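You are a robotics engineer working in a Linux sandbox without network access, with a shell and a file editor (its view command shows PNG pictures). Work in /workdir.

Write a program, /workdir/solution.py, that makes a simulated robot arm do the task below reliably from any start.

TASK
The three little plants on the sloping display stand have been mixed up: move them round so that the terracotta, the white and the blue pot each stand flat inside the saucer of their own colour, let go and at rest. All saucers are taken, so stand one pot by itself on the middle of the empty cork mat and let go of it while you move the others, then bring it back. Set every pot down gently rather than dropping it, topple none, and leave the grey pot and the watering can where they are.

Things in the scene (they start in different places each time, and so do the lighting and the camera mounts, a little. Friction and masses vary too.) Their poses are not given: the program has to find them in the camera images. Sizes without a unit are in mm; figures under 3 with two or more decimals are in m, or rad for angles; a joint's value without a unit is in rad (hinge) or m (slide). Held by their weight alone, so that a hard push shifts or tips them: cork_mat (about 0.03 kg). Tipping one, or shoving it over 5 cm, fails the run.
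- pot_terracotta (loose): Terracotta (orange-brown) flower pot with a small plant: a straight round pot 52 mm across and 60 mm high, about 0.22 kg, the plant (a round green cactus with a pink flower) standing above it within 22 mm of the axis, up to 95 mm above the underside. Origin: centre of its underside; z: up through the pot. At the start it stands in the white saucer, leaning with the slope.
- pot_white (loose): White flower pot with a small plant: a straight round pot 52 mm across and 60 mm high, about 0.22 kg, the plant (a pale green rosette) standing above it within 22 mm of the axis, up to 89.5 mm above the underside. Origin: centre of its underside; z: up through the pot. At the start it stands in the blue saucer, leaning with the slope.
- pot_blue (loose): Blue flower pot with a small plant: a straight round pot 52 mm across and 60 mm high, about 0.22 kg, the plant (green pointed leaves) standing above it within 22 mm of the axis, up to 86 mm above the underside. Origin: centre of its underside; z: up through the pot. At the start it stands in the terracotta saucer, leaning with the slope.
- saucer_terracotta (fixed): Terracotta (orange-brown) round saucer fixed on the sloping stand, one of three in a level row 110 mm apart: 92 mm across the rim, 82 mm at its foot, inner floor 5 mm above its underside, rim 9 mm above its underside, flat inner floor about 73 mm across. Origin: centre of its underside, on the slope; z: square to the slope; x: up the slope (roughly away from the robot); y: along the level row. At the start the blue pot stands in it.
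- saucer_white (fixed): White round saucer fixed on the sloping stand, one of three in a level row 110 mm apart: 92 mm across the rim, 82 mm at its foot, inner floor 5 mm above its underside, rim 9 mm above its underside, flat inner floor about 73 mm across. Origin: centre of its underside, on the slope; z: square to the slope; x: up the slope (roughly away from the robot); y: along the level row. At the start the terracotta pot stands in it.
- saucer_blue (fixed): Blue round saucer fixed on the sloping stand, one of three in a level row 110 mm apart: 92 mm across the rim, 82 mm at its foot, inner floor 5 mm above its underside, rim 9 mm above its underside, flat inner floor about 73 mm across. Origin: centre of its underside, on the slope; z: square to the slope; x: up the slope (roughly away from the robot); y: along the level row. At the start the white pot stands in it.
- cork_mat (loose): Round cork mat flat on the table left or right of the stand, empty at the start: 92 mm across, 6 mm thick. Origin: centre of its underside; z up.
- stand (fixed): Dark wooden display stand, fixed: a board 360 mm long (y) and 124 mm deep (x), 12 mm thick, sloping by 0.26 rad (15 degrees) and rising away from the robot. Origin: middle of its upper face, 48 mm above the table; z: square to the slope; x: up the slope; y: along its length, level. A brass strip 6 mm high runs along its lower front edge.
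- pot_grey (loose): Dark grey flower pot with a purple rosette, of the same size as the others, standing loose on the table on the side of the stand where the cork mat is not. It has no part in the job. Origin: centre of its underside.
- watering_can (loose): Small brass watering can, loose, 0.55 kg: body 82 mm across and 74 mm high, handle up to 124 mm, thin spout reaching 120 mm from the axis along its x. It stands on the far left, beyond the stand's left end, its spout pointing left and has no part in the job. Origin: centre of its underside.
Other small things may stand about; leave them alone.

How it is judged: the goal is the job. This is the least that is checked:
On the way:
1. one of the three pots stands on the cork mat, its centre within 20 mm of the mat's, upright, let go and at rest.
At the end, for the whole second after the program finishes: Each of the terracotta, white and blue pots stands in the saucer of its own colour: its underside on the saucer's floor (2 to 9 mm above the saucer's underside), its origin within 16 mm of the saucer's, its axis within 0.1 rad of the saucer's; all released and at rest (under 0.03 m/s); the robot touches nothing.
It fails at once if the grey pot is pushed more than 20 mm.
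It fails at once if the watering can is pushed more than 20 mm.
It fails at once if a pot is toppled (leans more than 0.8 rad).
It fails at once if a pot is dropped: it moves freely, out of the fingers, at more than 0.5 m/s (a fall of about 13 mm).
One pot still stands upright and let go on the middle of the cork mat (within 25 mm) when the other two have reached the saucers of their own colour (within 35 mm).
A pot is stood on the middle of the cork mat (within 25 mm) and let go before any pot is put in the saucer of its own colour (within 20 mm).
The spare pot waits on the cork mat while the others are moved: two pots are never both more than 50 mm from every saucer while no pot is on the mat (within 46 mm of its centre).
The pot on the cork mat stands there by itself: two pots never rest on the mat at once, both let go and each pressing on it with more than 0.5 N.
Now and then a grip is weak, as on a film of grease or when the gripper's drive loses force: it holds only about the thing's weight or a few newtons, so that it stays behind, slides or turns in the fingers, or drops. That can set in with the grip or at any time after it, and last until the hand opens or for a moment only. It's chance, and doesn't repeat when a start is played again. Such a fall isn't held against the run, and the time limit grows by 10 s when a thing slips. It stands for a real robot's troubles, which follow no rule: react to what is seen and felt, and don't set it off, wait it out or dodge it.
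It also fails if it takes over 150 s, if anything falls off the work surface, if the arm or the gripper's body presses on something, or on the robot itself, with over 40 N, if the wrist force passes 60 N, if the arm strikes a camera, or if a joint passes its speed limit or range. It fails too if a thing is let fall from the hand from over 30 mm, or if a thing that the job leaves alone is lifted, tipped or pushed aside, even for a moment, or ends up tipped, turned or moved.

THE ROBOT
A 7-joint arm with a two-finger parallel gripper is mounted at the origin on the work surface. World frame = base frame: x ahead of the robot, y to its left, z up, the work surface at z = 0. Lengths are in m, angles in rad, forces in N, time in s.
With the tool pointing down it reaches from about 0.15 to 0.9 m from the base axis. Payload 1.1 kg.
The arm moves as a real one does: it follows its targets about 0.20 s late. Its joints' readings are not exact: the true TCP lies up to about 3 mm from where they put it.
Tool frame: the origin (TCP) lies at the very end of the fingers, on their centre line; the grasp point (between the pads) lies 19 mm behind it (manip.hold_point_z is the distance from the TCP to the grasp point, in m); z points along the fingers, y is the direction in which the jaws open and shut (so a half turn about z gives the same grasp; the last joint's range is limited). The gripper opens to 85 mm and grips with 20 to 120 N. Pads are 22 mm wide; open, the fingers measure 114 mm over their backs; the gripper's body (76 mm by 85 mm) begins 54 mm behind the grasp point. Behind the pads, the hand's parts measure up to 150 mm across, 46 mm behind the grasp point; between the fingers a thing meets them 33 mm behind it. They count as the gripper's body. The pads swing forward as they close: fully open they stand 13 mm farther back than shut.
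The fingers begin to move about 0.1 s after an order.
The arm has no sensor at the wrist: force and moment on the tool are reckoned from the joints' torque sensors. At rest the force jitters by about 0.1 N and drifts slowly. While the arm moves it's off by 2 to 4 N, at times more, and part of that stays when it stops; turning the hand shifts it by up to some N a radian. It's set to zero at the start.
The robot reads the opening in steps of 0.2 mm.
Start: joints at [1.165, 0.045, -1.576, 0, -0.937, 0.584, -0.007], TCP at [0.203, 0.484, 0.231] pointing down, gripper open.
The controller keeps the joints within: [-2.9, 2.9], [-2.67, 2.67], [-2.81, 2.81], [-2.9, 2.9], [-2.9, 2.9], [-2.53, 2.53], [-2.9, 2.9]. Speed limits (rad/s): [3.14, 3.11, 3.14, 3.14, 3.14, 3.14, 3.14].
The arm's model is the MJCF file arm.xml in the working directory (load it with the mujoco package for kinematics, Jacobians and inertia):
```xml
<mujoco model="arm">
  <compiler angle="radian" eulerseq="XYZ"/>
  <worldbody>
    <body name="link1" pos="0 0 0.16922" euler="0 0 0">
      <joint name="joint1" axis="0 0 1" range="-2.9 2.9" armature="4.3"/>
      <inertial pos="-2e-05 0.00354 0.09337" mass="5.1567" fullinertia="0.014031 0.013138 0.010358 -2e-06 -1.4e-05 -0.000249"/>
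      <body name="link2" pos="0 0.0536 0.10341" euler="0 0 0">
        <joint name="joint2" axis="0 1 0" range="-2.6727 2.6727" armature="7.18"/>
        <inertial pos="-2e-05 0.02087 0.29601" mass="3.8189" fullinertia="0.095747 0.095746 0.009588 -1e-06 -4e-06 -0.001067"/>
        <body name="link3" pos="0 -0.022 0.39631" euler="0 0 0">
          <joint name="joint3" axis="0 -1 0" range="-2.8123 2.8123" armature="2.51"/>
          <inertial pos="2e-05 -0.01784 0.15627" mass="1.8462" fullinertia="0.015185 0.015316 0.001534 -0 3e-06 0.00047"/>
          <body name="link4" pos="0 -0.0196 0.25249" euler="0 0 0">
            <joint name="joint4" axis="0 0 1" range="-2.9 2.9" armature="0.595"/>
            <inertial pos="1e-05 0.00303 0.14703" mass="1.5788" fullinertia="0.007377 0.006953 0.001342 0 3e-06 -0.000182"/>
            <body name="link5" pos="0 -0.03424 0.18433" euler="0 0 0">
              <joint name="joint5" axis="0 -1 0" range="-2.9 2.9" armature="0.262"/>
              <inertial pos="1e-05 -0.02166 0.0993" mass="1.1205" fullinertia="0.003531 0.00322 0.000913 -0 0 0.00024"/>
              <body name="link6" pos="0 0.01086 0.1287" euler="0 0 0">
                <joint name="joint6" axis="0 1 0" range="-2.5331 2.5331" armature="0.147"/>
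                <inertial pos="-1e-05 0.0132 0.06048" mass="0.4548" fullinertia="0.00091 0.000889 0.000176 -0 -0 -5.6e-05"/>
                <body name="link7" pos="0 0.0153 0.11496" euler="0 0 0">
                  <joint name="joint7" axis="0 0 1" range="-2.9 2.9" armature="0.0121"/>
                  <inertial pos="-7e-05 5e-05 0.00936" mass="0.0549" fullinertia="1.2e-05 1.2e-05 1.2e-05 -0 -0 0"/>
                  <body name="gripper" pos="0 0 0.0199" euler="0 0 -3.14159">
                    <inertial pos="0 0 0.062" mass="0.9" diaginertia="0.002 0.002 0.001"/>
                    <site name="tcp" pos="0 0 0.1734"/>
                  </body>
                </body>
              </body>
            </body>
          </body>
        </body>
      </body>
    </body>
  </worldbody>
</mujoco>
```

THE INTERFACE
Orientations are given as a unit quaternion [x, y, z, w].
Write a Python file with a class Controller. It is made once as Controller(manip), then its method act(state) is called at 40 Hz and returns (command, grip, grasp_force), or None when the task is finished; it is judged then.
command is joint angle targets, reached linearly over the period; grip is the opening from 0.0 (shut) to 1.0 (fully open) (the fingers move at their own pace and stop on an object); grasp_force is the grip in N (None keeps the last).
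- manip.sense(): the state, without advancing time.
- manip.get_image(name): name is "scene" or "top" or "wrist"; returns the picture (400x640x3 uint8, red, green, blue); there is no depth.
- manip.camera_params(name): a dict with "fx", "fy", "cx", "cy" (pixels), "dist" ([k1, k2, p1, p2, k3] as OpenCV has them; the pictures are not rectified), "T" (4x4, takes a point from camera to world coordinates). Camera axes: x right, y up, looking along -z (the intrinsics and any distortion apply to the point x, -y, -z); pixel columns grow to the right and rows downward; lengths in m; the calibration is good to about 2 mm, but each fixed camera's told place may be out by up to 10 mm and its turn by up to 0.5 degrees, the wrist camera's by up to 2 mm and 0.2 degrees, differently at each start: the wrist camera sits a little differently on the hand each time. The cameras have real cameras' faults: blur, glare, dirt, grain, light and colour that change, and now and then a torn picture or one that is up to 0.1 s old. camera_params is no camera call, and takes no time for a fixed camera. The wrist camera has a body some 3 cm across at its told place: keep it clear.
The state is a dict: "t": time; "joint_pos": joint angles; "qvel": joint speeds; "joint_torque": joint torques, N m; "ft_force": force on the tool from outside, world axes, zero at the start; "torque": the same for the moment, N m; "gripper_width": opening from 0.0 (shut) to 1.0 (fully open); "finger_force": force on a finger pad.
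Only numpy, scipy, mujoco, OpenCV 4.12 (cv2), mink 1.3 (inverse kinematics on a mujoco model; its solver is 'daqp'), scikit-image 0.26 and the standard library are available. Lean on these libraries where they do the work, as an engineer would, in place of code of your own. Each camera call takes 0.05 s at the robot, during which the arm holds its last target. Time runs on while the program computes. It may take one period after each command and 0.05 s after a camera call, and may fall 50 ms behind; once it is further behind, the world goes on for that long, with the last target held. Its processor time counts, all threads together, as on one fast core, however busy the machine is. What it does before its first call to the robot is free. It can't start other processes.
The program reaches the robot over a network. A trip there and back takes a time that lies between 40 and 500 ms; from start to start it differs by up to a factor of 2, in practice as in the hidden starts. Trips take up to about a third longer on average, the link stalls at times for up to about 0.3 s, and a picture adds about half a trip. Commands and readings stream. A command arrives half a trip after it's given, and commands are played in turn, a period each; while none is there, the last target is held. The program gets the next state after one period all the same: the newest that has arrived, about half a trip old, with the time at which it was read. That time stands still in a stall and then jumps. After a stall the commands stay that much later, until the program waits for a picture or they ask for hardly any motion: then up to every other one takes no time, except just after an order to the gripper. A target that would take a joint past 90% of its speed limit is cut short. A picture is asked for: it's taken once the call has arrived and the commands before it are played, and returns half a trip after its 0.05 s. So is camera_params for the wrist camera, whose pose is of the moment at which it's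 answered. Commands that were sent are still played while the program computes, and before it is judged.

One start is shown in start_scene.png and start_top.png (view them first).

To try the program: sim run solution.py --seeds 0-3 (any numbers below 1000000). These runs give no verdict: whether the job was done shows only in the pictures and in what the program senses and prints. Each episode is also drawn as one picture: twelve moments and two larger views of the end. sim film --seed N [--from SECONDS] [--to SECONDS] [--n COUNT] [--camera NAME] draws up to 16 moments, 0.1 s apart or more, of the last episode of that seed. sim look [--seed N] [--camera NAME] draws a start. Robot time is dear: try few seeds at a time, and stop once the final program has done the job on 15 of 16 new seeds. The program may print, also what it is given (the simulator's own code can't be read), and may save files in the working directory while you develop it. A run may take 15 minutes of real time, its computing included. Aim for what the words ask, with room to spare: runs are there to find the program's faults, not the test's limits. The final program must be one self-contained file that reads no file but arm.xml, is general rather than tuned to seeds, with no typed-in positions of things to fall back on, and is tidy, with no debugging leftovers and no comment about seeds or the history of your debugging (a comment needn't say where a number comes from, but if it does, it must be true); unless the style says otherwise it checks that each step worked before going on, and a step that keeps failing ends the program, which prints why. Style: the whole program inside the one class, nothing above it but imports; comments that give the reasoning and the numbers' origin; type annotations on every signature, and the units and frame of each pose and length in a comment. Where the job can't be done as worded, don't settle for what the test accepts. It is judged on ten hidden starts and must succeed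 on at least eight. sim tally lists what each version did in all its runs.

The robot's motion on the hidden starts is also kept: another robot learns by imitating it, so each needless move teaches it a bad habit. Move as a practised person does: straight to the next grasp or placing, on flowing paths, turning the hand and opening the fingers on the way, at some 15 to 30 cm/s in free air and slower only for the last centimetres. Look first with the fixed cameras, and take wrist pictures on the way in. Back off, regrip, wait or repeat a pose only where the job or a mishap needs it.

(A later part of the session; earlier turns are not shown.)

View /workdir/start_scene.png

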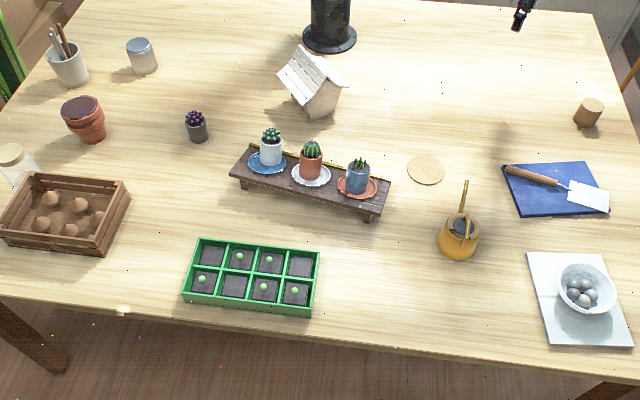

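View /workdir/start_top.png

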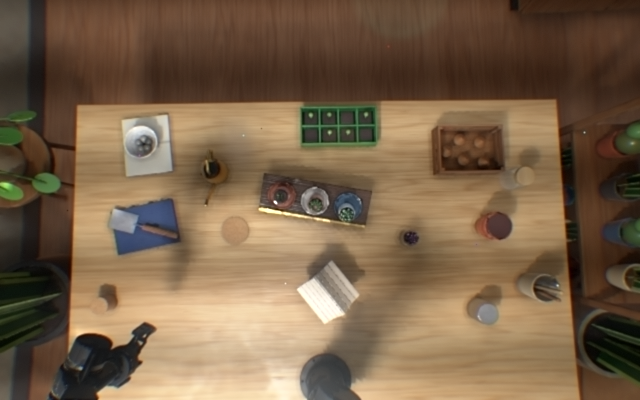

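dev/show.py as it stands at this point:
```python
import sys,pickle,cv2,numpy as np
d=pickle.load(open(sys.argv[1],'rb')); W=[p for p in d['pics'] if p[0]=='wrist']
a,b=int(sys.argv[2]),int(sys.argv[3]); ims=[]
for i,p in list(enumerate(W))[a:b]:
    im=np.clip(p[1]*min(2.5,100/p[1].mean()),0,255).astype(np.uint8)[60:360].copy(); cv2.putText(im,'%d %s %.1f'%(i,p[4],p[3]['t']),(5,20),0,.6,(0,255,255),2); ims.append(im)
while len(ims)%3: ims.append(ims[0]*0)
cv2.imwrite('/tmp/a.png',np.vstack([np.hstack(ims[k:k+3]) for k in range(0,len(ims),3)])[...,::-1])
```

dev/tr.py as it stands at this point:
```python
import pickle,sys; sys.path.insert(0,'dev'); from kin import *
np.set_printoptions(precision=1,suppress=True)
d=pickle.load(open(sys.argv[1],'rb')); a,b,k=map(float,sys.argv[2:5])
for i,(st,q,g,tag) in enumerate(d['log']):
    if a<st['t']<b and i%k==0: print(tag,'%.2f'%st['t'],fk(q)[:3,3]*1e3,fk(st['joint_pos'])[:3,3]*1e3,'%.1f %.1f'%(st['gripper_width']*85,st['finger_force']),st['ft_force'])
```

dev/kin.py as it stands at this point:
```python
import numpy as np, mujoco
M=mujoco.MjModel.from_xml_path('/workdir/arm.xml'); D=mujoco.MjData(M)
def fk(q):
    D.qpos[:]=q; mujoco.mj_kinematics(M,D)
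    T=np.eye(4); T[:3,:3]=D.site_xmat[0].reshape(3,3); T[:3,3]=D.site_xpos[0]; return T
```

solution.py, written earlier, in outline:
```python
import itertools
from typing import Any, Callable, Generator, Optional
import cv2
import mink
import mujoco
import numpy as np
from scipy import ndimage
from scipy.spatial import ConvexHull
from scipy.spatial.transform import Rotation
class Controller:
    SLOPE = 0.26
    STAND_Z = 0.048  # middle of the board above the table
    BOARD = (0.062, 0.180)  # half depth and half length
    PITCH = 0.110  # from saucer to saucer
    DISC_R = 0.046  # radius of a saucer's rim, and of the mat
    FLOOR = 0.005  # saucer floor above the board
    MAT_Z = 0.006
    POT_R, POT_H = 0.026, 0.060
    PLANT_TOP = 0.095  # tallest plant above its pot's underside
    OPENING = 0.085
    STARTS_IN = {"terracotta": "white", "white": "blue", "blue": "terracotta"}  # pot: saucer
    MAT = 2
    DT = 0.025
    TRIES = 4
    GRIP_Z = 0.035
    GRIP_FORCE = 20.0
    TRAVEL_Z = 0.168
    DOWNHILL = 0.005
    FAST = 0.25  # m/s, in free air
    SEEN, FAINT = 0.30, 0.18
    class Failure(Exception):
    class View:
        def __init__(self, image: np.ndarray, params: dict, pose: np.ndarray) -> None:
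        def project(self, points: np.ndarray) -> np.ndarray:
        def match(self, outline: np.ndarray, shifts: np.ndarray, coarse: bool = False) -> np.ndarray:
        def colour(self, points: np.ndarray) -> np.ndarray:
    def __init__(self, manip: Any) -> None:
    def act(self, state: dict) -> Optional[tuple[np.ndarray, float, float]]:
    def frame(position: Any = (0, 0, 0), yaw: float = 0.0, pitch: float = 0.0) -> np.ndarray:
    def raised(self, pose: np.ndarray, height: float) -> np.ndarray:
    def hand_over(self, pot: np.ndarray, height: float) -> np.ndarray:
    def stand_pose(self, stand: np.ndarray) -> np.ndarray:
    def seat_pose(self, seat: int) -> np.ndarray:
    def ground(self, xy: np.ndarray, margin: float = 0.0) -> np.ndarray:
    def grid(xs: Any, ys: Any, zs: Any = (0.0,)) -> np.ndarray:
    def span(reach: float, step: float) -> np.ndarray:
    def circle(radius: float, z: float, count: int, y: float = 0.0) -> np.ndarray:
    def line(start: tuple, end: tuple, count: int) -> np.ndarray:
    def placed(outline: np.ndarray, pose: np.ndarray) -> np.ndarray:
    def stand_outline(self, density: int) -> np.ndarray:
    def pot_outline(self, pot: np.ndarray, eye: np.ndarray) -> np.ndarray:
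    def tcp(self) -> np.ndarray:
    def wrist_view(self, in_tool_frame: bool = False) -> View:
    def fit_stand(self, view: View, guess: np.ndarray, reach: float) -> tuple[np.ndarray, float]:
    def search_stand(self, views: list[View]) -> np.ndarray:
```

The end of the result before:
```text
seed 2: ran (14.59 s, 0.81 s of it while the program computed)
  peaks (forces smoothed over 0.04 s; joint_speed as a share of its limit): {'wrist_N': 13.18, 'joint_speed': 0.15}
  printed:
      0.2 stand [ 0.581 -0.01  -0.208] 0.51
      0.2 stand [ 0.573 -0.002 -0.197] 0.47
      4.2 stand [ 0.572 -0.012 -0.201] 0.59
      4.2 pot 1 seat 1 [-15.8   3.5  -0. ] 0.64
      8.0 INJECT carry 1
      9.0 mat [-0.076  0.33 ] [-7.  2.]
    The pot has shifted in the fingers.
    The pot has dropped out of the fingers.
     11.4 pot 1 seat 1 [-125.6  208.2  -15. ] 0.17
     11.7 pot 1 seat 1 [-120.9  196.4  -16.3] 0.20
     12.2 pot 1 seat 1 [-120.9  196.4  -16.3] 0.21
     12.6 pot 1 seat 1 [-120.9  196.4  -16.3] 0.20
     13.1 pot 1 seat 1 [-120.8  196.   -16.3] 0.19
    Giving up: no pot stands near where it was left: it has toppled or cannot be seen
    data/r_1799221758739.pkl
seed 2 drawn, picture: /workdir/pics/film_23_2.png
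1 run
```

```bash
cd /workdir; python dev/show.py data/r_1799221758739.pkl 2 8; python dev/tr.py data/r_1799221758739.pkl 8 9.2 3
```

View /tmp/a.png

```text
carry 8.02 [509.1 278.8  73.7] [540.5 187.1 100.9] 50.7 21.3 [-0.4 -2.9 -2.1]
carry 8.08 [504.5 293.2  67.4] [535.6 202.6  98.4] 50.7 21.3 [-1.9 -2.  -1.3]
carry 8.16 [500.7 304.9  61.4] [530.1 220.1  95. ] 50.7 21.3 [-1.6 -2.4 -2.3]
carry 8.19 [498.1 312.9  56.8] [527.6 227.7  93.1] 50.7 21.3 [-0.6 -1.9 -2.8]
carry 8.29 [496.8 316.9  54.4] [520.1 250.4  86.6] 50.7 21.3 [-0.3 -0.8 -2.7]
carry 8.38 [496.4 318.1  53.7] [513.8 268.4  80.4] 61.3 0.0 [-1.1 -1.9  0.4]
pre 8.46 [496.4 318.1  53.7] [507.7 284.6  73.7] 72.9 0.0 [ 0.8 -2.5 -0.5]
pre 8.53 [496.4 318.1  53.7] [503.5 297.3  67.7] 76.5 0.0 [-1.8 -1.4  0. ]
pre 8.60 [496.4 318.1  53.7] [500.7 305.8  62.6] 69.6 0.0 [-0.4 -2.  -0.2]
pre 8.67 [496.4 318.1  53.7] [498.5 311.3  58.6] 60.3 0.0 [-0.6 -1.5  0.4]
pre 8.77 [496.4 318.1  53.7] [497.  315.4  55.5] 45.3 0.0 [-1.3 -2.9 -1.5]
pre 9.17 [496.4 318.1  53.7] [496.6 317.8  54.1] 0.0 0.0 [ 0.  -3.  -0.2]
```

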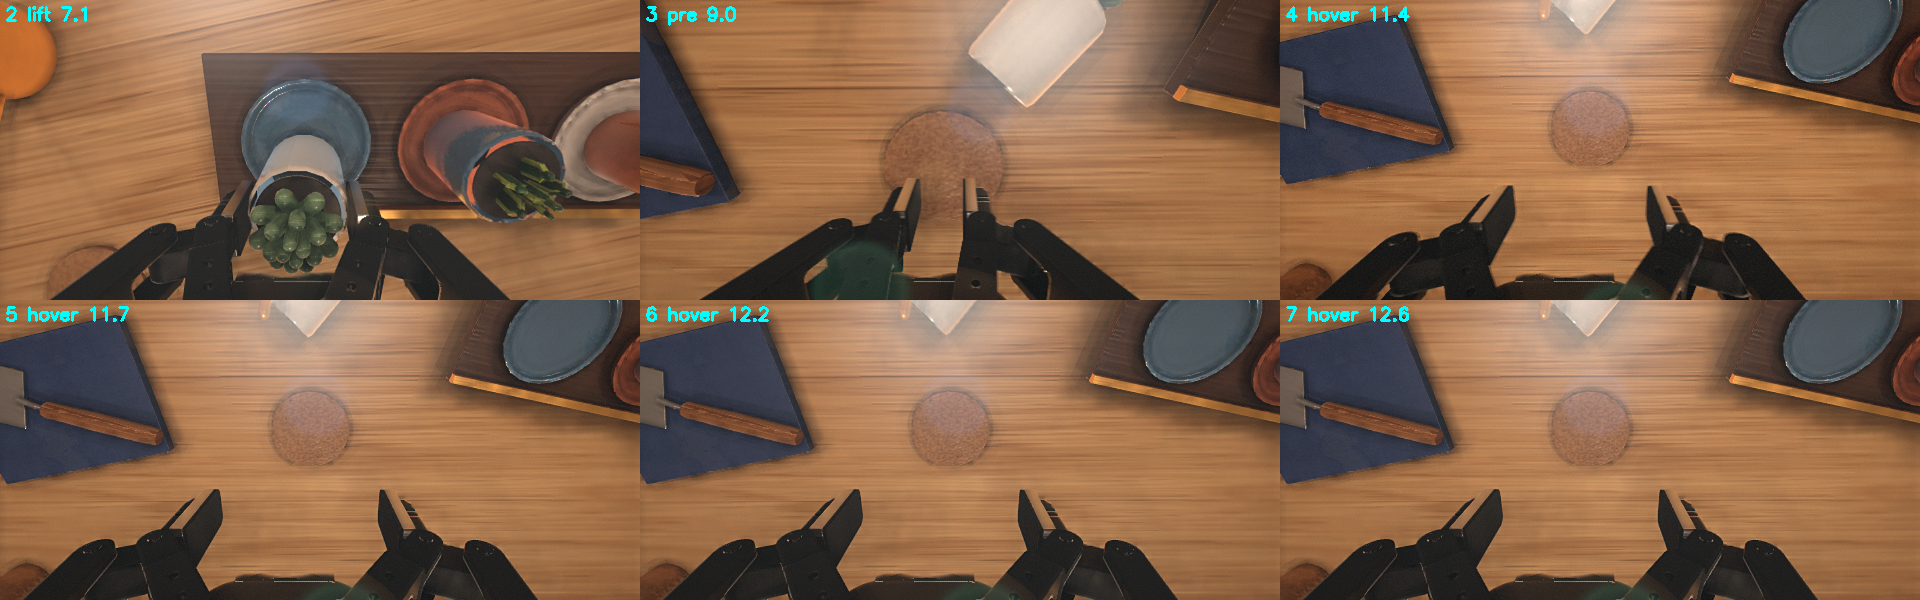

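```bash
cd /workdir; (cat solution.py dev/wrap.py dev/inj.py; echo "    FAULTS=[(4,'carry',3,14,.75)]") > dev/faultA.py
sim run dev/faultA.py --seeds 2; sed -n '/# ---.* moving/,$p' solution.py; awk 'length>110' solution.py
```

```text
seed 2: ran (49.73 s, 0.62 s of it while the program computed)
  peaks (forces smoothed over 0.04 s; joint_speed as a share of its limit): {'wrist_N': 15.59, 'joint_speed': 0.19}
  printed:
      0.2 stand [ 0.581 -0.01  -0.208] 0.51
      0.2 stand [ 0.573 -0.002 -0.197] 0.47
      4.1 stand [ 0.572 -0.012 -0.198] 0.60
      4.1 pot 1 seat 1 [-15.3   3.6  -0. ] 0.64
      9.0 mat [-0.076  0.33 ] [-5.  0.]
     10.8 set True h 0.2 peak 8 1.7s
     13.6 pot 0 seat 0 [-1.5  1.6 -0. ] 0.59
    The grip is not firm.
     20.7 set True h -0.0 peak 12 1.7s
     22.9 pot -1 seat -1 [-2.4 -3.8  0. ] 0.47
     28.7 set True h -0.0 peak 13 1.7s
     31.5 pot 1 seat 2 [1.5 1.  0. ] 0.60
     34.5 INJECT carry 4
    The pot has dropped out of the fingers.
     38.3 pot 1 seat 2 [ 33.4 -20.    0. ] 0.14
     38.6 pot 1 seat 2 [-0.1  1.5  0. ] 0.60
     46.8 set True h -0.1 peak 13 1.7s
     48.2 pot -1 seat 0 [-5.5  2.   0. ] 0.42
     48.2 pot 0 seat 1 [-15.3   2.1  -0. ] 0.49
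     48.2 pot 1 seat -1 [-15.8   0.6  -0. ] 0.62
    All three pots stand in their own saucers.
    data/r_1799221887706.pkl
seed 2 drawn, picture: /workdir/pics/film_24_2.png
1 run
    # ---------------------------------------------------------------- moving

    def width(self) -> float:
        """Gap between the pads, m."""
        return self.state["gripper_width"] * self.OPENING

    def on_wall(self) -> bool:
        """Whether the gap is a pot's diameter: the plants are at least 8 mm narrower."""
        return abs(self.width() - 2 * self.POT_R) < 0.004

    def aim(self, pose: np.ndarray) -> None:
        """Command a TCP pose close to the last one."""
        self.tcp_task.set_target(mink.SE3.from_matrix(pose))
        for _ in range(2):
            tasks = [self.tcp_task, self.posture_task]
            velocity = mink.solve_ik(self.command, tasks, self.DT, "daqp", damping=1e-6, limits=self.limits)
            self.command.integrate_inplace(velocity, self.DT)
        self.pose = pose

    def wait(self, seconds: float, until: Optional[Callable[[], bool]] = None) -> Steps:
        """Hold still. Returns whether the condition came true in time."""
        for _ in range(round(seconds / self.DT)):
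            if until and until():
                return True
            yield
        return False

    def settle(self) -> Steps:
        """Wait until the readings show the arm at its target, so that a picture's pose is known.

        A fixed delay would not do: after a stall in the link the arm is further behind.
        """

        def arrived() -> bool:
            return np.linalg.norm(self.tcp()[:3, 3] - self.pose[:3, 3]) < 0.004

        yield from self.wait(2.0, arrived)

    def move(self, legs: list[Leg], until: Optional[Callable[[], bool]] = None) -> Steps:
        """Run through the legs in one flowing motion. Returns whether the condition cut it short.

        Straight legs at constant speed are smoothed over 0.4 s. That rounds the corners (by some
        15 mm at full speed, less when slow) and eases the start and the stop.
        """
        if not legs:
            return False
        start = Rotation.from_matrix(self.pose[:3, :3])
        knots, times = [np.r_[self.pose[:3, 3], 0, 0, 0]], [0.0]  # position, and turn since the start
        for pose, speed in legs:
            knots.append(np.r_[pose[:3, 3], (Rotation.from_matrix(pose[:3, :3]) * start.inv()).as_rotvec()])
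            distance, turn = np.linalg.norm((knots[-1] - knots[-2]).reshape(2, 3), axis=1)
            times.append(times[-1] + max(distance / speed, turn / 1.0, 1e-6))  # turning at up to 1 rad/s
        window = np.hanning(18)[1:-1]
        ticks = np.arange(2 - len(window), times[-1] / self.DT + len(window)) * self.DT
        path = [np.convolve(np.interp(ticks, times, k), window / window.sum(), "valid") for k in zip(*knots)]
        for point in np.transpose(path):
            if until and until():
                return True
            pose = self.frame(point[:3])
            pose[:3, :3] = (Rotation.from_rotvec(point[3:]) * start).as_matrix()
            self.aim(pose)
            yield
        return False

    def clear_of_plants(self) -> list[Leg]:
        """The leg that draws the hand back along its axis to travel height, if it is lower."""
        rise = self.TRAVEL_Z - self.pose[2, 3]
        return [(self.raised(self.pose, rise / self.pose[2, 2]), self.FAST)] if rise > 0.005 else []

    def hover(self, spot: np.ndarray) -> Steps:
        """Bring the empty hand above a pot's expected pose. Returns a picture from there."""
        above = self.hand_over(spot, (self.TRAVEL_Z - spot[2, 3]) / spot[2, 2])
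        if np.linalg.norm(above[:3, 3] - self.pose[:3, 3]) > 0.01:
            yield from self.move(self.clear_of_plants() + [(above, self.FAST)])
        yield from self.settle()
        return self.look_down()

    def arch(self, pot: int, hold: np.ndarray, goal: np.ndarray) -> list[Leg]:
        """Legs that take the held pot (hold: its pose in the tool frame) to the pose goal.

        The path is straight seen from above, and from the side a string pulled tight over what
        is in the way, so the pot is never higher than it has to be.
        """
        start = self.pose @ hold
        others = [self.seat_pose(seat)[:3, 3] for other, seat in self.seats.items() if other != pot]
        length = np.linalg.norm(goal[:2, 3] - start[:2, 3])
        profile = [(0.0, start[2, 3]), (1.0, goal[2, 3])]  # share of the way, underside's height in m
        for share in np.arange(0.02, length - 0.02, 0.01) / max(length, 1e-6):
            xy = start[:2, 3] + share * (goal[:2, 3] - start[:2, 3])
            # 28 mm over the ground, and 30 mm over any plant that the pot or a finger comes near.
            heights = [self.ground(xy, self.POT_R + 0.02)[2, 3] + 0.028]
            heights += [p[2] + self.PLANT_TOP + 0.03 for p in others if np.linalg.norm(p[:2] - xy) < 0.085]
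            profile.append((share, max(heights)))
        hull = ConvexHull(profile + [(0.0, -1.0), (1.0, -1.0)])
        turn = Rotation.from_matrix(goal[:3, :3] @ start[:3, :3].T).as_rotvec()
        legs = []
        for share, height in sorted(profile[i] for i in hull.vertices if 0 < i < len(profile)):
            pose = self.frame((*(start[:2, 3] + share * (goal[:2, 3] - start[:2, 3])), height))
            pose[:3, :3] = Rotation.from_rotvec(share * turn).as_matrix() @ start[:3, :3]
            legs.append((pose @ np.linalg.inv(hold), self.FAST if share < 1 else 0.18))
        return legs

    # ---------------------------------------------------------------- handling

    def release(self) -> Steps:
        """Open the hand, and wait until the pads are clear of the pot."""

        def clear() -> bool:
            return self.width() > 2 * self.POT_R + 0.006

        self.grip = 1.0
        if not (yield from self.wait(3.0, clear)):
            raise self.Failure("the gripper does not open")

    def grasp(self, pot: np.ndarray) -> Steps:
        """Reach down and grip the pot at a pose. Returns a tool-frame picture of it, or None."""

        def blocked() -> bool:  # 15 N is well above the force reading's error in motion
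            return np.linalg.norm(self.state["ft_force"] - free) > 15.0

        def firm() -> bool:
            return self.on_wall() and self.state["finger_force"] > self.GRIP_FORCE / 2

        # Be on the pot's axis before the fingertips pass its plant, and slow for the last 20 mm.
        free = np.array(self.state["ft_force"])
        heights = ((self.PLANT_TOP + 0.005, 0.2), (self.GRIP_Z + 0.02, 0.2), (self.GRIP_Z, 0.07))
        if (yield from self.move([(self.hand_over(pot, z), speed) for z, speed in heights], blocked)):
            print("The hand met something on the way down.")
            return None
        for _ in range(2):
            self.grip = 0.0
            if (yield from self.wait(1.6, firm)):  # 0.4 s to close, and a slow link's delay
                view = self.wrist_view(in_tool_frame=True)
                if firm():  # still, and not only as the pads struck
                    return view
            print("The grip is not firm.")
            yield from self.release()
        return None

    def slipped(self, gripped: View, view: View) -> bool:
        """Whether the pot has slipped since it was gripped. One faulty picture does not decide."""
        if not self.on_wall():
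            return True
        return self.plant_moved(gripped, view) and self.plant_moved(gripped, self.wrist_view())

    def dropped(self) -> Steps:
        """Whether the hand is empty. If it is, it is drawn clear of the pot and then opened."""
        if not self.on_wall():
            yield from self.wait(0.5)  # for the fingers to finish closing
        if self.width() > 0.01:
            return False
        print("The pot has dropped out of the fingers.")
        yield from self.move(self.clear_of_plants())
        yield from self.release()
        return True

    def rescue(self, goal: np.ndarray) -> Steps:
        """Measure how the pot now sits in the hand, if it still does, and set it down on the pose goal."""
        print("The pot has shifted in the fingers.")
        if not (yield from self.dropped()):
            yield from self.set_down(goal, self.fit_hold(self.wrist_view(in_tool_frame=True)), unsure=True)

    def set_down(self, goal: np.ndarray, hold: np.ndarray, unsure: bool = False) -> Steps:
        """Lower the pot onto the pose goal by feel, and let go. Returns whether it touched as expected.

        hold is the pot's pose in the tool frame: good to 1 mm from the grasp, but unsure by some
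        6 mm from a picture. In trials the arm gave only 1 mm per 10 N and a touch took about
        0.45 s to act on, hence the creeping speeds.
        """
        hand = goal @ np.linalg.inv(hold)
        normal, pushes = goal[:3, 2], []

        def gap() -> float:  # the pot's height above the goal by the joint readings, m
            return float(normal @ (self.tcp()[:3, 3] - hand[:3, 3]))

        def touching() -> bool:
            # A rise over the last second, as the reading wanders (by up to 3 N in trials). Higher
            # up it must be firmer, 0.4 N per mm, since a false touch there would drop the pot.
            pushes.append(float(normal @ self.state["ft_force"]))
            return pushes[-1] - np.median(pushes[-40:]) > 4.5 + 400 * max(gap(), 0.0)

        def above(height: float) -> np.ndarray:
            return self.frame(height * normal) @ hand

        heights = ((0.003, 0.04), (0.0, 0.008), (-0.004, 0.003))  # m above the goal, and m/s
        if unsure:
            # Line the pot up without lifting, which could pull the pads off it. A weak grip then
            # slides without a clear touch, so the creep ends where the pot must be down.
            yield from self.move([(above(normal @ ((self.pose @ hold)[:3, 3] - goal[:3, 3])), 0.05)])
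            heights = ((-0.008, 0.005),)
        legs = [(above(height), speed) for height, speed in heights]
        touched = (yield from self.move(legs, touching)) or (yield from self.wait(0.4, touching))
        stopped_at = gap()
        if touched:
            self.aim(above(stopped_at))  # take back the travel commanded since the touch
        yield from self.release()
        return touched and abs(stopped_at) < 0.004

    def carry(self, pot: int, hold: np.ndarray, goal: np.ndarray) -> Steps:
        """Take the held pot to the pose goal. Returns None, or the pose on the ground where it fell."""

        def closing() -> bool:
            return self.width() < held - 0.004

        held = 2 * self.POT_R
        while (yield from self.move(self.arch(pot, hold, goal), closing)):
            below = self.ground((self.tcp() @ hold)[:2, 3])
            if (yield from self.dropped()):
                return below
            print("The pot hangs by its plant.")
            held = self.width()
            hold = self.hand_over(np.eye(4), self.PLANT_TOP - 0.015)  # as low as it can hang
        return None

    def pick_and_place(self, pot: int, start: np.ndarray, seat: int) -> Steps:
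        """Move a pot from its pose to a seat. Returns None if all went well, else a pose to check."""
        gripped = yield from self.grasp(start)
        if gripped is None:
            return start
        hold = np.linalg.inv(self.tcp()) @ start  # the pot in the tool frame

        # A pot that stays behind would be dragged over by the first move sideways, and its weight
        # is lost in the force reading's error. So look after 15 mm, with the pads still on its wall.
        yield from self.move([(self.raised(self.pose, -0.015), 0.1)])
        if self.slipped(gripped, self.wrist_view()):
            yield from self.rescue(start)
            return start

        # Arrive 12 mm up: above the rim, yet a pot let slip from there stays between the pads.
        offset = self.frame((0 if seat == self.MAT else -self.DOWNHILL, 0, 0))
        fallen = yield from self.carry(pot, hold, self.raised(self.seat_pose(seat) @ offset, 0.012))
        if fallen is not None:
            return fallen
        if seat == self.MAT:  # so far only the fixed cameras have measured it
            yield from self.settle()
        view = self.wrist_view()
        if seat == self.MAT:
            self.correct_mat(view)
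        goal = self.seat_pose(seat) @ offset
        # A pot picked up after a fall may have been leaning on a rim, and so sit askew too.
        if self.slipped(gripped, view) or not self.is_seated(start, self.seats[pot]):
            yield from self.rescue(goal)
            return goal
        return None if (yield from self.set_down(goal, hold)) else goal

    def transfer(self, pot: int, seat: int, view: Optional[View] = None) -> Steps:
        """Get a pot into a seat, looking again after any mishap. view: a picture from above it."""
        spot = self.seat_pose(self.seats[pot])
        for mishaps in itertools.count():
            view = view or (yield from self.hover(spot))
            pose = self.find_pot(pot, spot, view, mishaps > 0)
            if self.is_seated(pose, seat):
                break
            if mishaps > self.TRIES:
                raise self.Failure(f"a pot is still not in its place after {mishaps} tries")
            spot, view = (yield from self.pick_and_place(pot, pose, seat)), None
            if spot is None:
                break
        self.seats[pot] = seat

    def job(self) -> Steps:
        """The whole task."""
        self.command.update(np.asarray(self.state["joint_pos"]))
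        self.posture_task.set_target_from_configuration(self.command)
        self.pose = self.tcp()
        # Asked once, at rest: from then on the joint readings give the camera's pose for free.
        self.wrist_params = self.manip.camera_params("wrist")
        self.state = self.manip.sense()
        self.mount = np.linalg.inv(self.tcp()) @ self.wrist_params["T"]
        self.survey()

        # The first close picture checks the colours, before anything is touched.
        end = self.spare_pot()
        view = yield from self.hover(self.seat_pose(end))
        self.note_colours(view, self.stand)
        if self.spare_pot() != end:
            end, view = -end, None
        yield from self.transfer(end, self.MAT, view)
        for pot, seat in ((0, end), (-end, 0), (end, -end)):
            yield from self.transfer(pot, seat)

        # The retreat ends with the whole row in view. A doubtful pot gets a closer look.
        view = yield from self.hover(self.seat_pose(-end))
        for pot, seat in self.seats.items():
            if not (self.seen_seated(view, pot) or self.seen_seated(self.look_down(), pot)):
                yield from self.transfer(pot, seat)
        yield from self.move(self.clear_of_plants())
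        print("All three pots stand in their own saucers.")
        parts = [self.line((x, -y, 0), (x, y, 0), 12 * density), self.line((-x, -y, 0.006), (-x, y, 0.006), 8)]
```

```bash
cd /workdir; cat > dev/t10.py <<'E'
import os,sys; os.chdir('/workdir'); sys.path.insert(0,'.'); sys.path.insert(0,'dev')
from solution import *; import pickle,glob
from kin import fk
np.set_printoptions(precision=1,suppress=True,linewidth=220)
res=[];tiles=[]
for f in sorted(glob.glob('data/r_*')):
    d=pickle.load(open(f,'rb')); c=Controller(None); c.stand=d['stand']; c.mat=d['mat']; c.mount=d['mount']
    H=[p for p in d['pics'] if p[4]=='hover']
    for j,p in enumerate(H):
        T=fk(p[3]['joint_pos']); v=c.View(p[1],d['wp'],T@c.mount)
        if np.linalg.norm(T[:2,3]-d['stand'][:2])>.18: continue
        c.stand,sc=c.fit_stand(v,d['stand'],.01); S=c.stand_pose(c.stand)
        sh=c.grid(c.span(.002,.00025),c.span(.002,.0005),c.span(.005,.0005))
        o=c.placed(np.vstack([c.circle(.046,.009,96,k*.11) for k in(-1,0,1)]),S); S=S.copy(); S[:3,3]+=sh[v.match(o,sh).argmax()]
        for k in(-1,0,1):
            P=S@c.frame((-.015,k*.11,.005)); g=c.grid(c.span(.006,.00025),c.span(.006,.00025)); o=c.pot_outline(P,v.eye); m=v.match(o,g@S[:3,:3].T)
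            if m.max()<.48: continue
            z=(o[:,:3]-P[:3,3])@P[:3,2]; r=[g[m.argmax()]]
            g2=r[0]+c.grid(c.span(.003,.00025),[0])
            for sel in(z<.002,z>.059): r.append(g2[v.match(o[sel],g2@S[:3,:3].T).argmax()])
            lat=abs((T[:3,3]-P[:3,3])@S[:3,1]); res.append([lat*1e3,r[0][0]*1e3-15,r[0][1]*1e3,r[1][0]*1e3-15,r[2][0]*1e3-15])
            if lat>.18 and j==len(H)-1 and len(tiles)<6:
                u,w=v.project(P[:3,3]).astype(int); im=p[1][w-60:w+50,max(u-55,0):u+55]
                tiles.append(cv2.resize(np.clip(im*(110/im.mean()),0,255).astype(np.uint8),(550,550),interpolation=cv2.INTER_CUBIC))
R=np.array(res); R=R[R[:,1]<-12.5]
for lo,hi in((0,50),(50,160),(160,300)):
    r=R[(R[:,0]>=lo)&(R[:,0]<hi)]; print(lo,len(r),'x,y,bottom x,top x',r[:,1:].mean(0),r[:,1:].std(0),'radial',np.hypot(r[:,1],r[:,2]).mean())
while len(tiles)<6: tiles.append(tiles[0]*0)
cv2.imwrite('/tmp/a.png',np.vstack([np.hstack(tiles[:3]),np.hstack(tiles[3:])])[...,::-1])
d=pickle.load(open(glob.glob('data/p0*')[0],'rb'))
cv2.imwrite('/tmp/b.png',np.hstack([cv2.resize(d['scene'][0][40:140,260:360],None,fx=6,fy=6),cv2.resize(d['top'][0][240:340,280:380],None,fx=6,fy=6)])[...,::-1])
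E
python dev/t10.py
```

View /tmp/a.png

View /tmp/b.png

```text
0 28 x,y,bottom x,top x [-15.5   0.3 -15.9 -15.2] [0.2 2.5 0.2 0.6] radial 15.669439852197844
50 15 x,y,bottom x,top x [-15.4   0.4 -15.8 -15.3] [0.5 2.4 0.5 0.5] radial 15.622999944923107
160 29 x,y,bottom x,top x [-14.9  -0.1 -14.  -14.9] [0.3 2.1 1.1 0.3] radial 15.087053540828471
```

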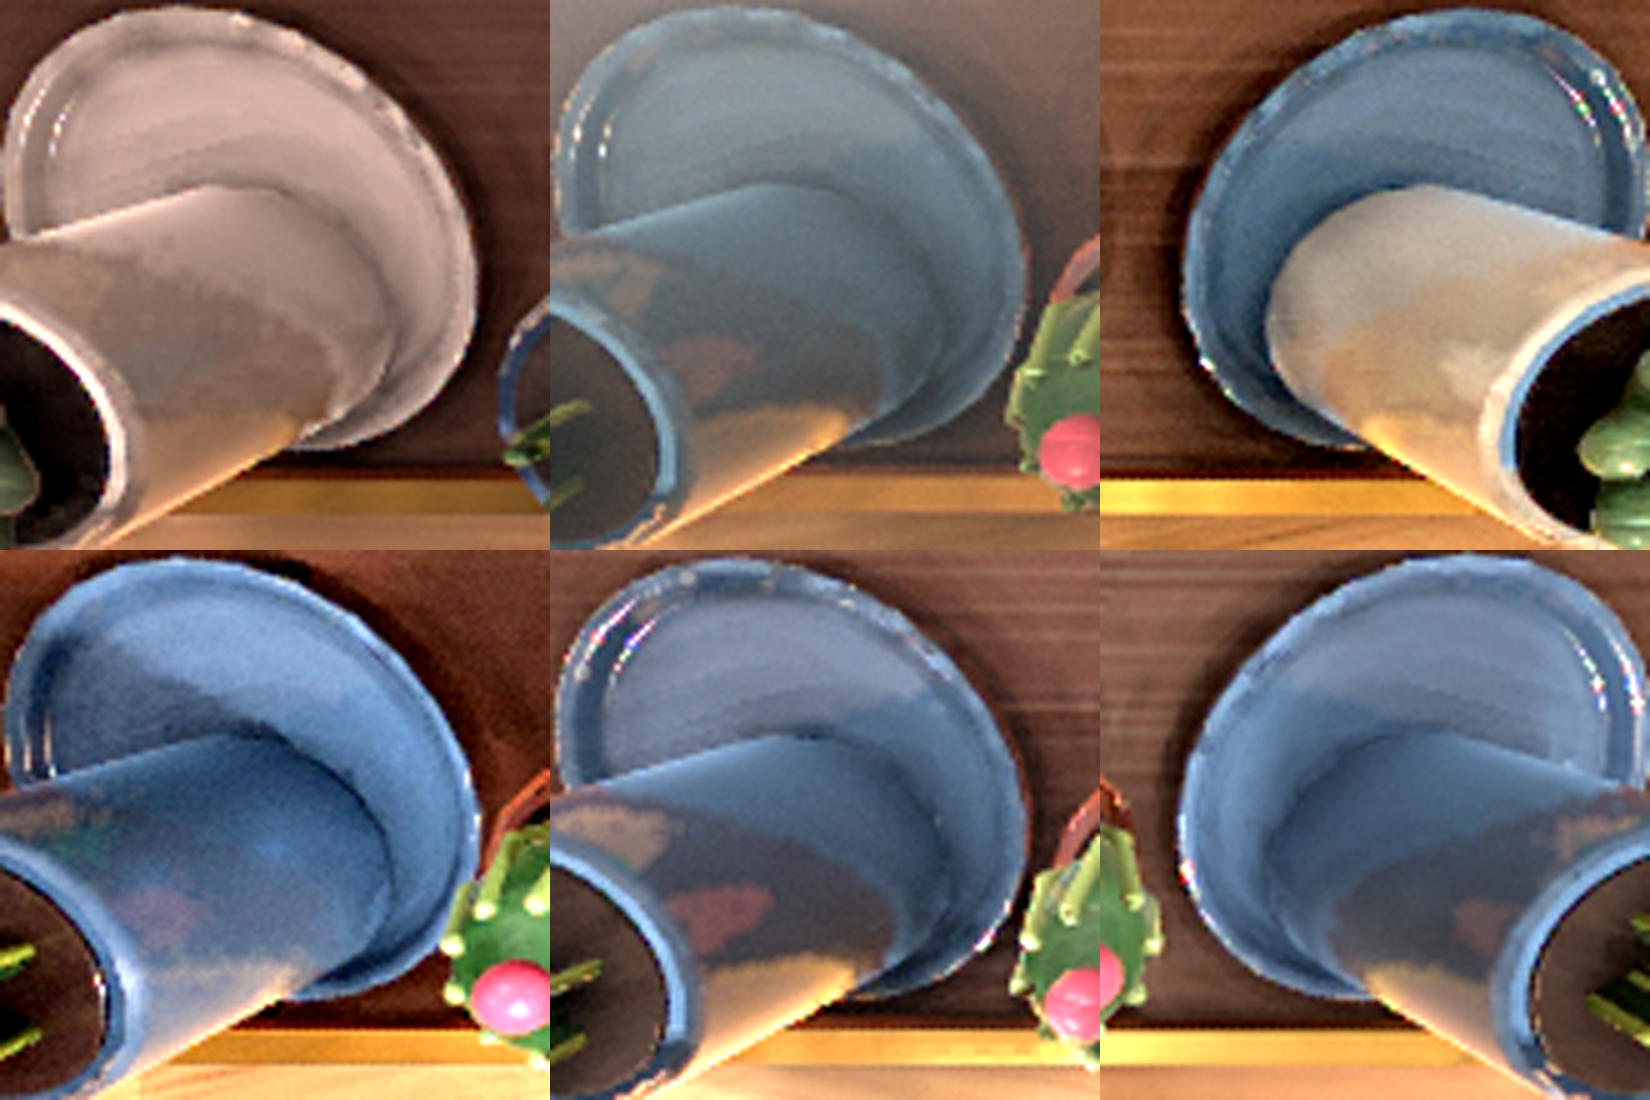

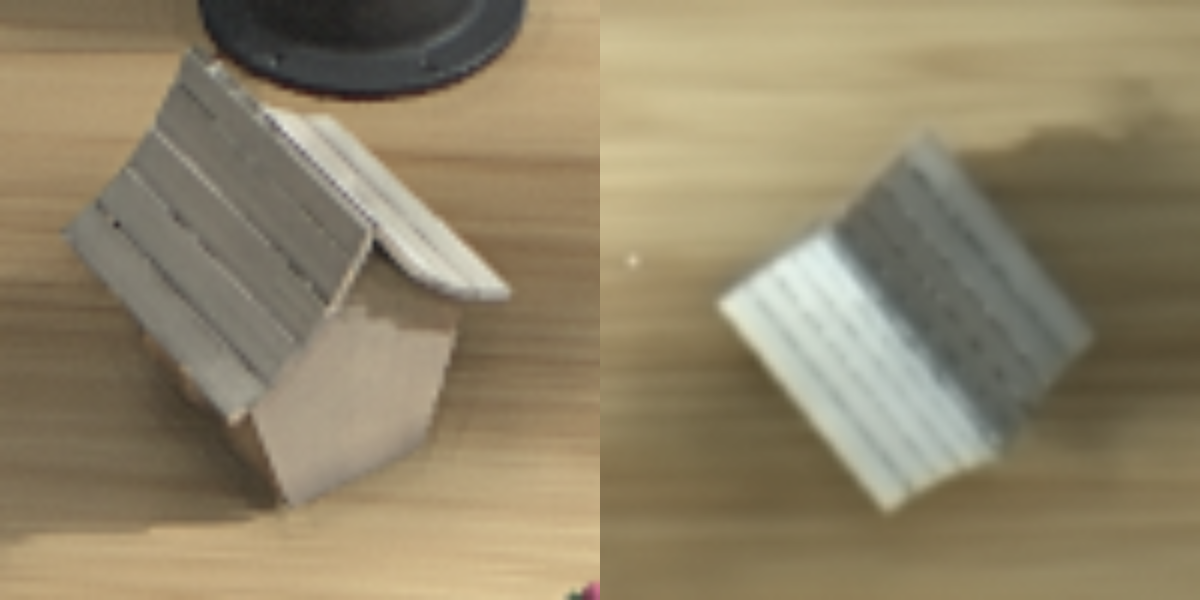

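```bash
cd /workdir; cat > dev/t11.py <<'E'
import os,sys; os.chdir('/workdir'); sys.path.insert(0,'.'); sys.path.insert(0,'dev')
from solution import *; import pickle,glob
from kin import fk
np.set_printoptions(precision=1,suppress=True,linewidth=220)
for f in sorted(glob.glob('data/r_*'))[int(sys.argv[1]):]:
    d=pickle.load(open(f,'rb')); c=Controller(None); c.stand=d['stand']; c.mat=d['mat']; c.mount=d['mount']
    if sorted(d['seats'].values())!=[-1,0,1] or d['seats'][0]==0: continue
    dy=[]
    for p in d['pics']:
        if p[4]=='grasp':
            v=c.View(p[1],d['wp'],c.mount); g=c.grid(c.span(.005,.0005),c.span(.004,.00025)); m=v.match(c.pot_outline(c.hand_over(np.eye(4),.035),v.eye),g); dy.append(g[m.argmax(),1]*1e3)
    p=[p for p in d['pics'] if p[4]=='hover'][-1]; T=fk(p[3]['joint_pos']); v=c.View(p[1],d['wp'],T@c.mount); S=c.stand_pose(c.stand)
    sh=c.grid(c.span(.002,.00025),c.span(.003,.00025),c.span(.005,.0005))
    o=c.placed(np.vstack([c.circle(.046,.009,96,k*.11) for k in(-1,0,1)]),S); b=sh[v.match(o,sh).argmax()]; S[:3,3]+=b; out=[]
    for k in(-1,0,1):
        P=S@c.frame((-.01,k*.11,.005)); g=c.grid(c.span(.012,.0005),c.span(.008,.00025)); m=v.match(c.pot_outline(P,v.eye),g@S[:3,:3].T); out.append(g[m.argmax(),:2]*1e3-[10,0])
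    print(f[-10:],'dy',np.array(dy),'shift',b*1e3,'at',round(float((T[:3,3]-S[:3,3])@S[:3,1]/.11)),*out)
def ray(p,u):
    T=p['T']; x=cv2.undistortPoints(np.array([[u]],float),np.array([[p['fx'],0,p['cx']],[0,p['fy'],p['cy']],[0,0,1]]),p['dist'])[0,0]; r=T[:3,:3]@[x[0],-x[1],-1]; return T[:3,3],r/np.linalg.norm(r)
d=pickle.load(open(glob.glob('data/p0*')[0],'rb'))
for a,b in[((372,228),(232,228)),((232,420),(322,130)),((512,292),(118,300))]:
    A=np.zeros((3,3));B=np.zeros(3)
    for o,r in(ray(d['scene'][1],(260+a[0]/6,40+a[1]/6)),ray(d['top'][1],(280+b[0]/6,240+b[1]/6))): P=np.eye(3)-np.outer(r,r);A+=P;B+=P@o
    print(np.linalg.solve(A,B)*1e3)
E
python dev/t11.py 0
```

```text
890450.pkl dy [-1. -1. -1. -1.] shift [ 0.  -0.7  3. ] at -1 [-5.   0.3] [-15.    1.5] [-14.5   1.3]
890717.pkl dy [-0.7 -0.7 -0.5 -0.7] shift [-0.2  0.   1.5] at -1 [-15.5  -0.7] [-5.5  0.3] [-14.5   1.3]
890718.pkl dy [-2.5 -2.5 -2.5 -2.2] shift [-0.8  0.8  3. ] at 1 [-15.5  -0.5] [-4.   0.8] [-15.5   3. ]
895768.pkl dy [-0.5 -0.5 -0.5 -0.5] shift [-0.2  0.3  1.5] at 1 [-16.   -2.7] [-15.5  -0.2] [-9.5  7. ]
267301.pkl dy [-1.2 -1.5 -1.2 -1.2] shift [-0.2 -0.5  1.5] at -1 [-15.5   1.3] [-4.5  2.8] [-15.    2.8]
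274165.pkl dy [ 0.  -0.2  0.  -0.2] shift [-0.2  0.   1. ] at -1 [-15.5  -1.5] [-5.  -1.2] [-14.5   0.3]
283587.pkl dy [-1.  -1.  -1.  -0.7] shift [-0.2 -0.2  2. ] at -1 [-15.5   0. ] [-5.5  1.3] [-14.5   1. ]
290048.pkl dy [-1.2 -1.2 -1.2 -1.2] shift [0.  0.3 1.5] at 1 [-14.5   0.5] [-3.5  0.5] [-16.    1.8]
358654.pkl dy [-1.5 -1.5 -1.7 -1.5] shift [-0.8 -0.2  3. ] at 1 [-14.5   1. ] [-15.5   1. ] [-7.   2.5]
383660.pkl dy [-0.5 -0.7 -0.5 -0.5] shift [-0.8  0.8  2.5] at 1 [-14.5  -0.7] [-15.5  -0.7] [-4.5  1. ]
384354.pkl dy [0.5 0.8 0.8 0.8] shift [-0.5  0.3  3. ] at 1 [-15.   -2.2] [-2.5 -0.5] [-15.5   0.3]
421550.pkl dy [-1.  -1.  -1.  -0.7 -0.7 -0.7] shift [ 0.3 -1.7  3. ] at -1 [-15.    0.8] [-14.5   1.8] [-6.5  2. ]
709654.pkl dy [-0.7 -0.7 -0.5 -0.7] shift [ 0.3  0.5 -1.5] at -1 [-15.   -1.2] [-5.   1.5] [-15.    1.5]
887706.pkl dy [-0.7 -0.7 -0.5 -0.5 -0.7 -0.7] shift [-0.2  0.   1. ] at -1 [-15.5   0.5] [-5.5  1.5] [-14.5   0.8]
[351.9  34.4 135.3]
[393.3 -17.1  63.1]
[305.5  94.8  65. ]
```

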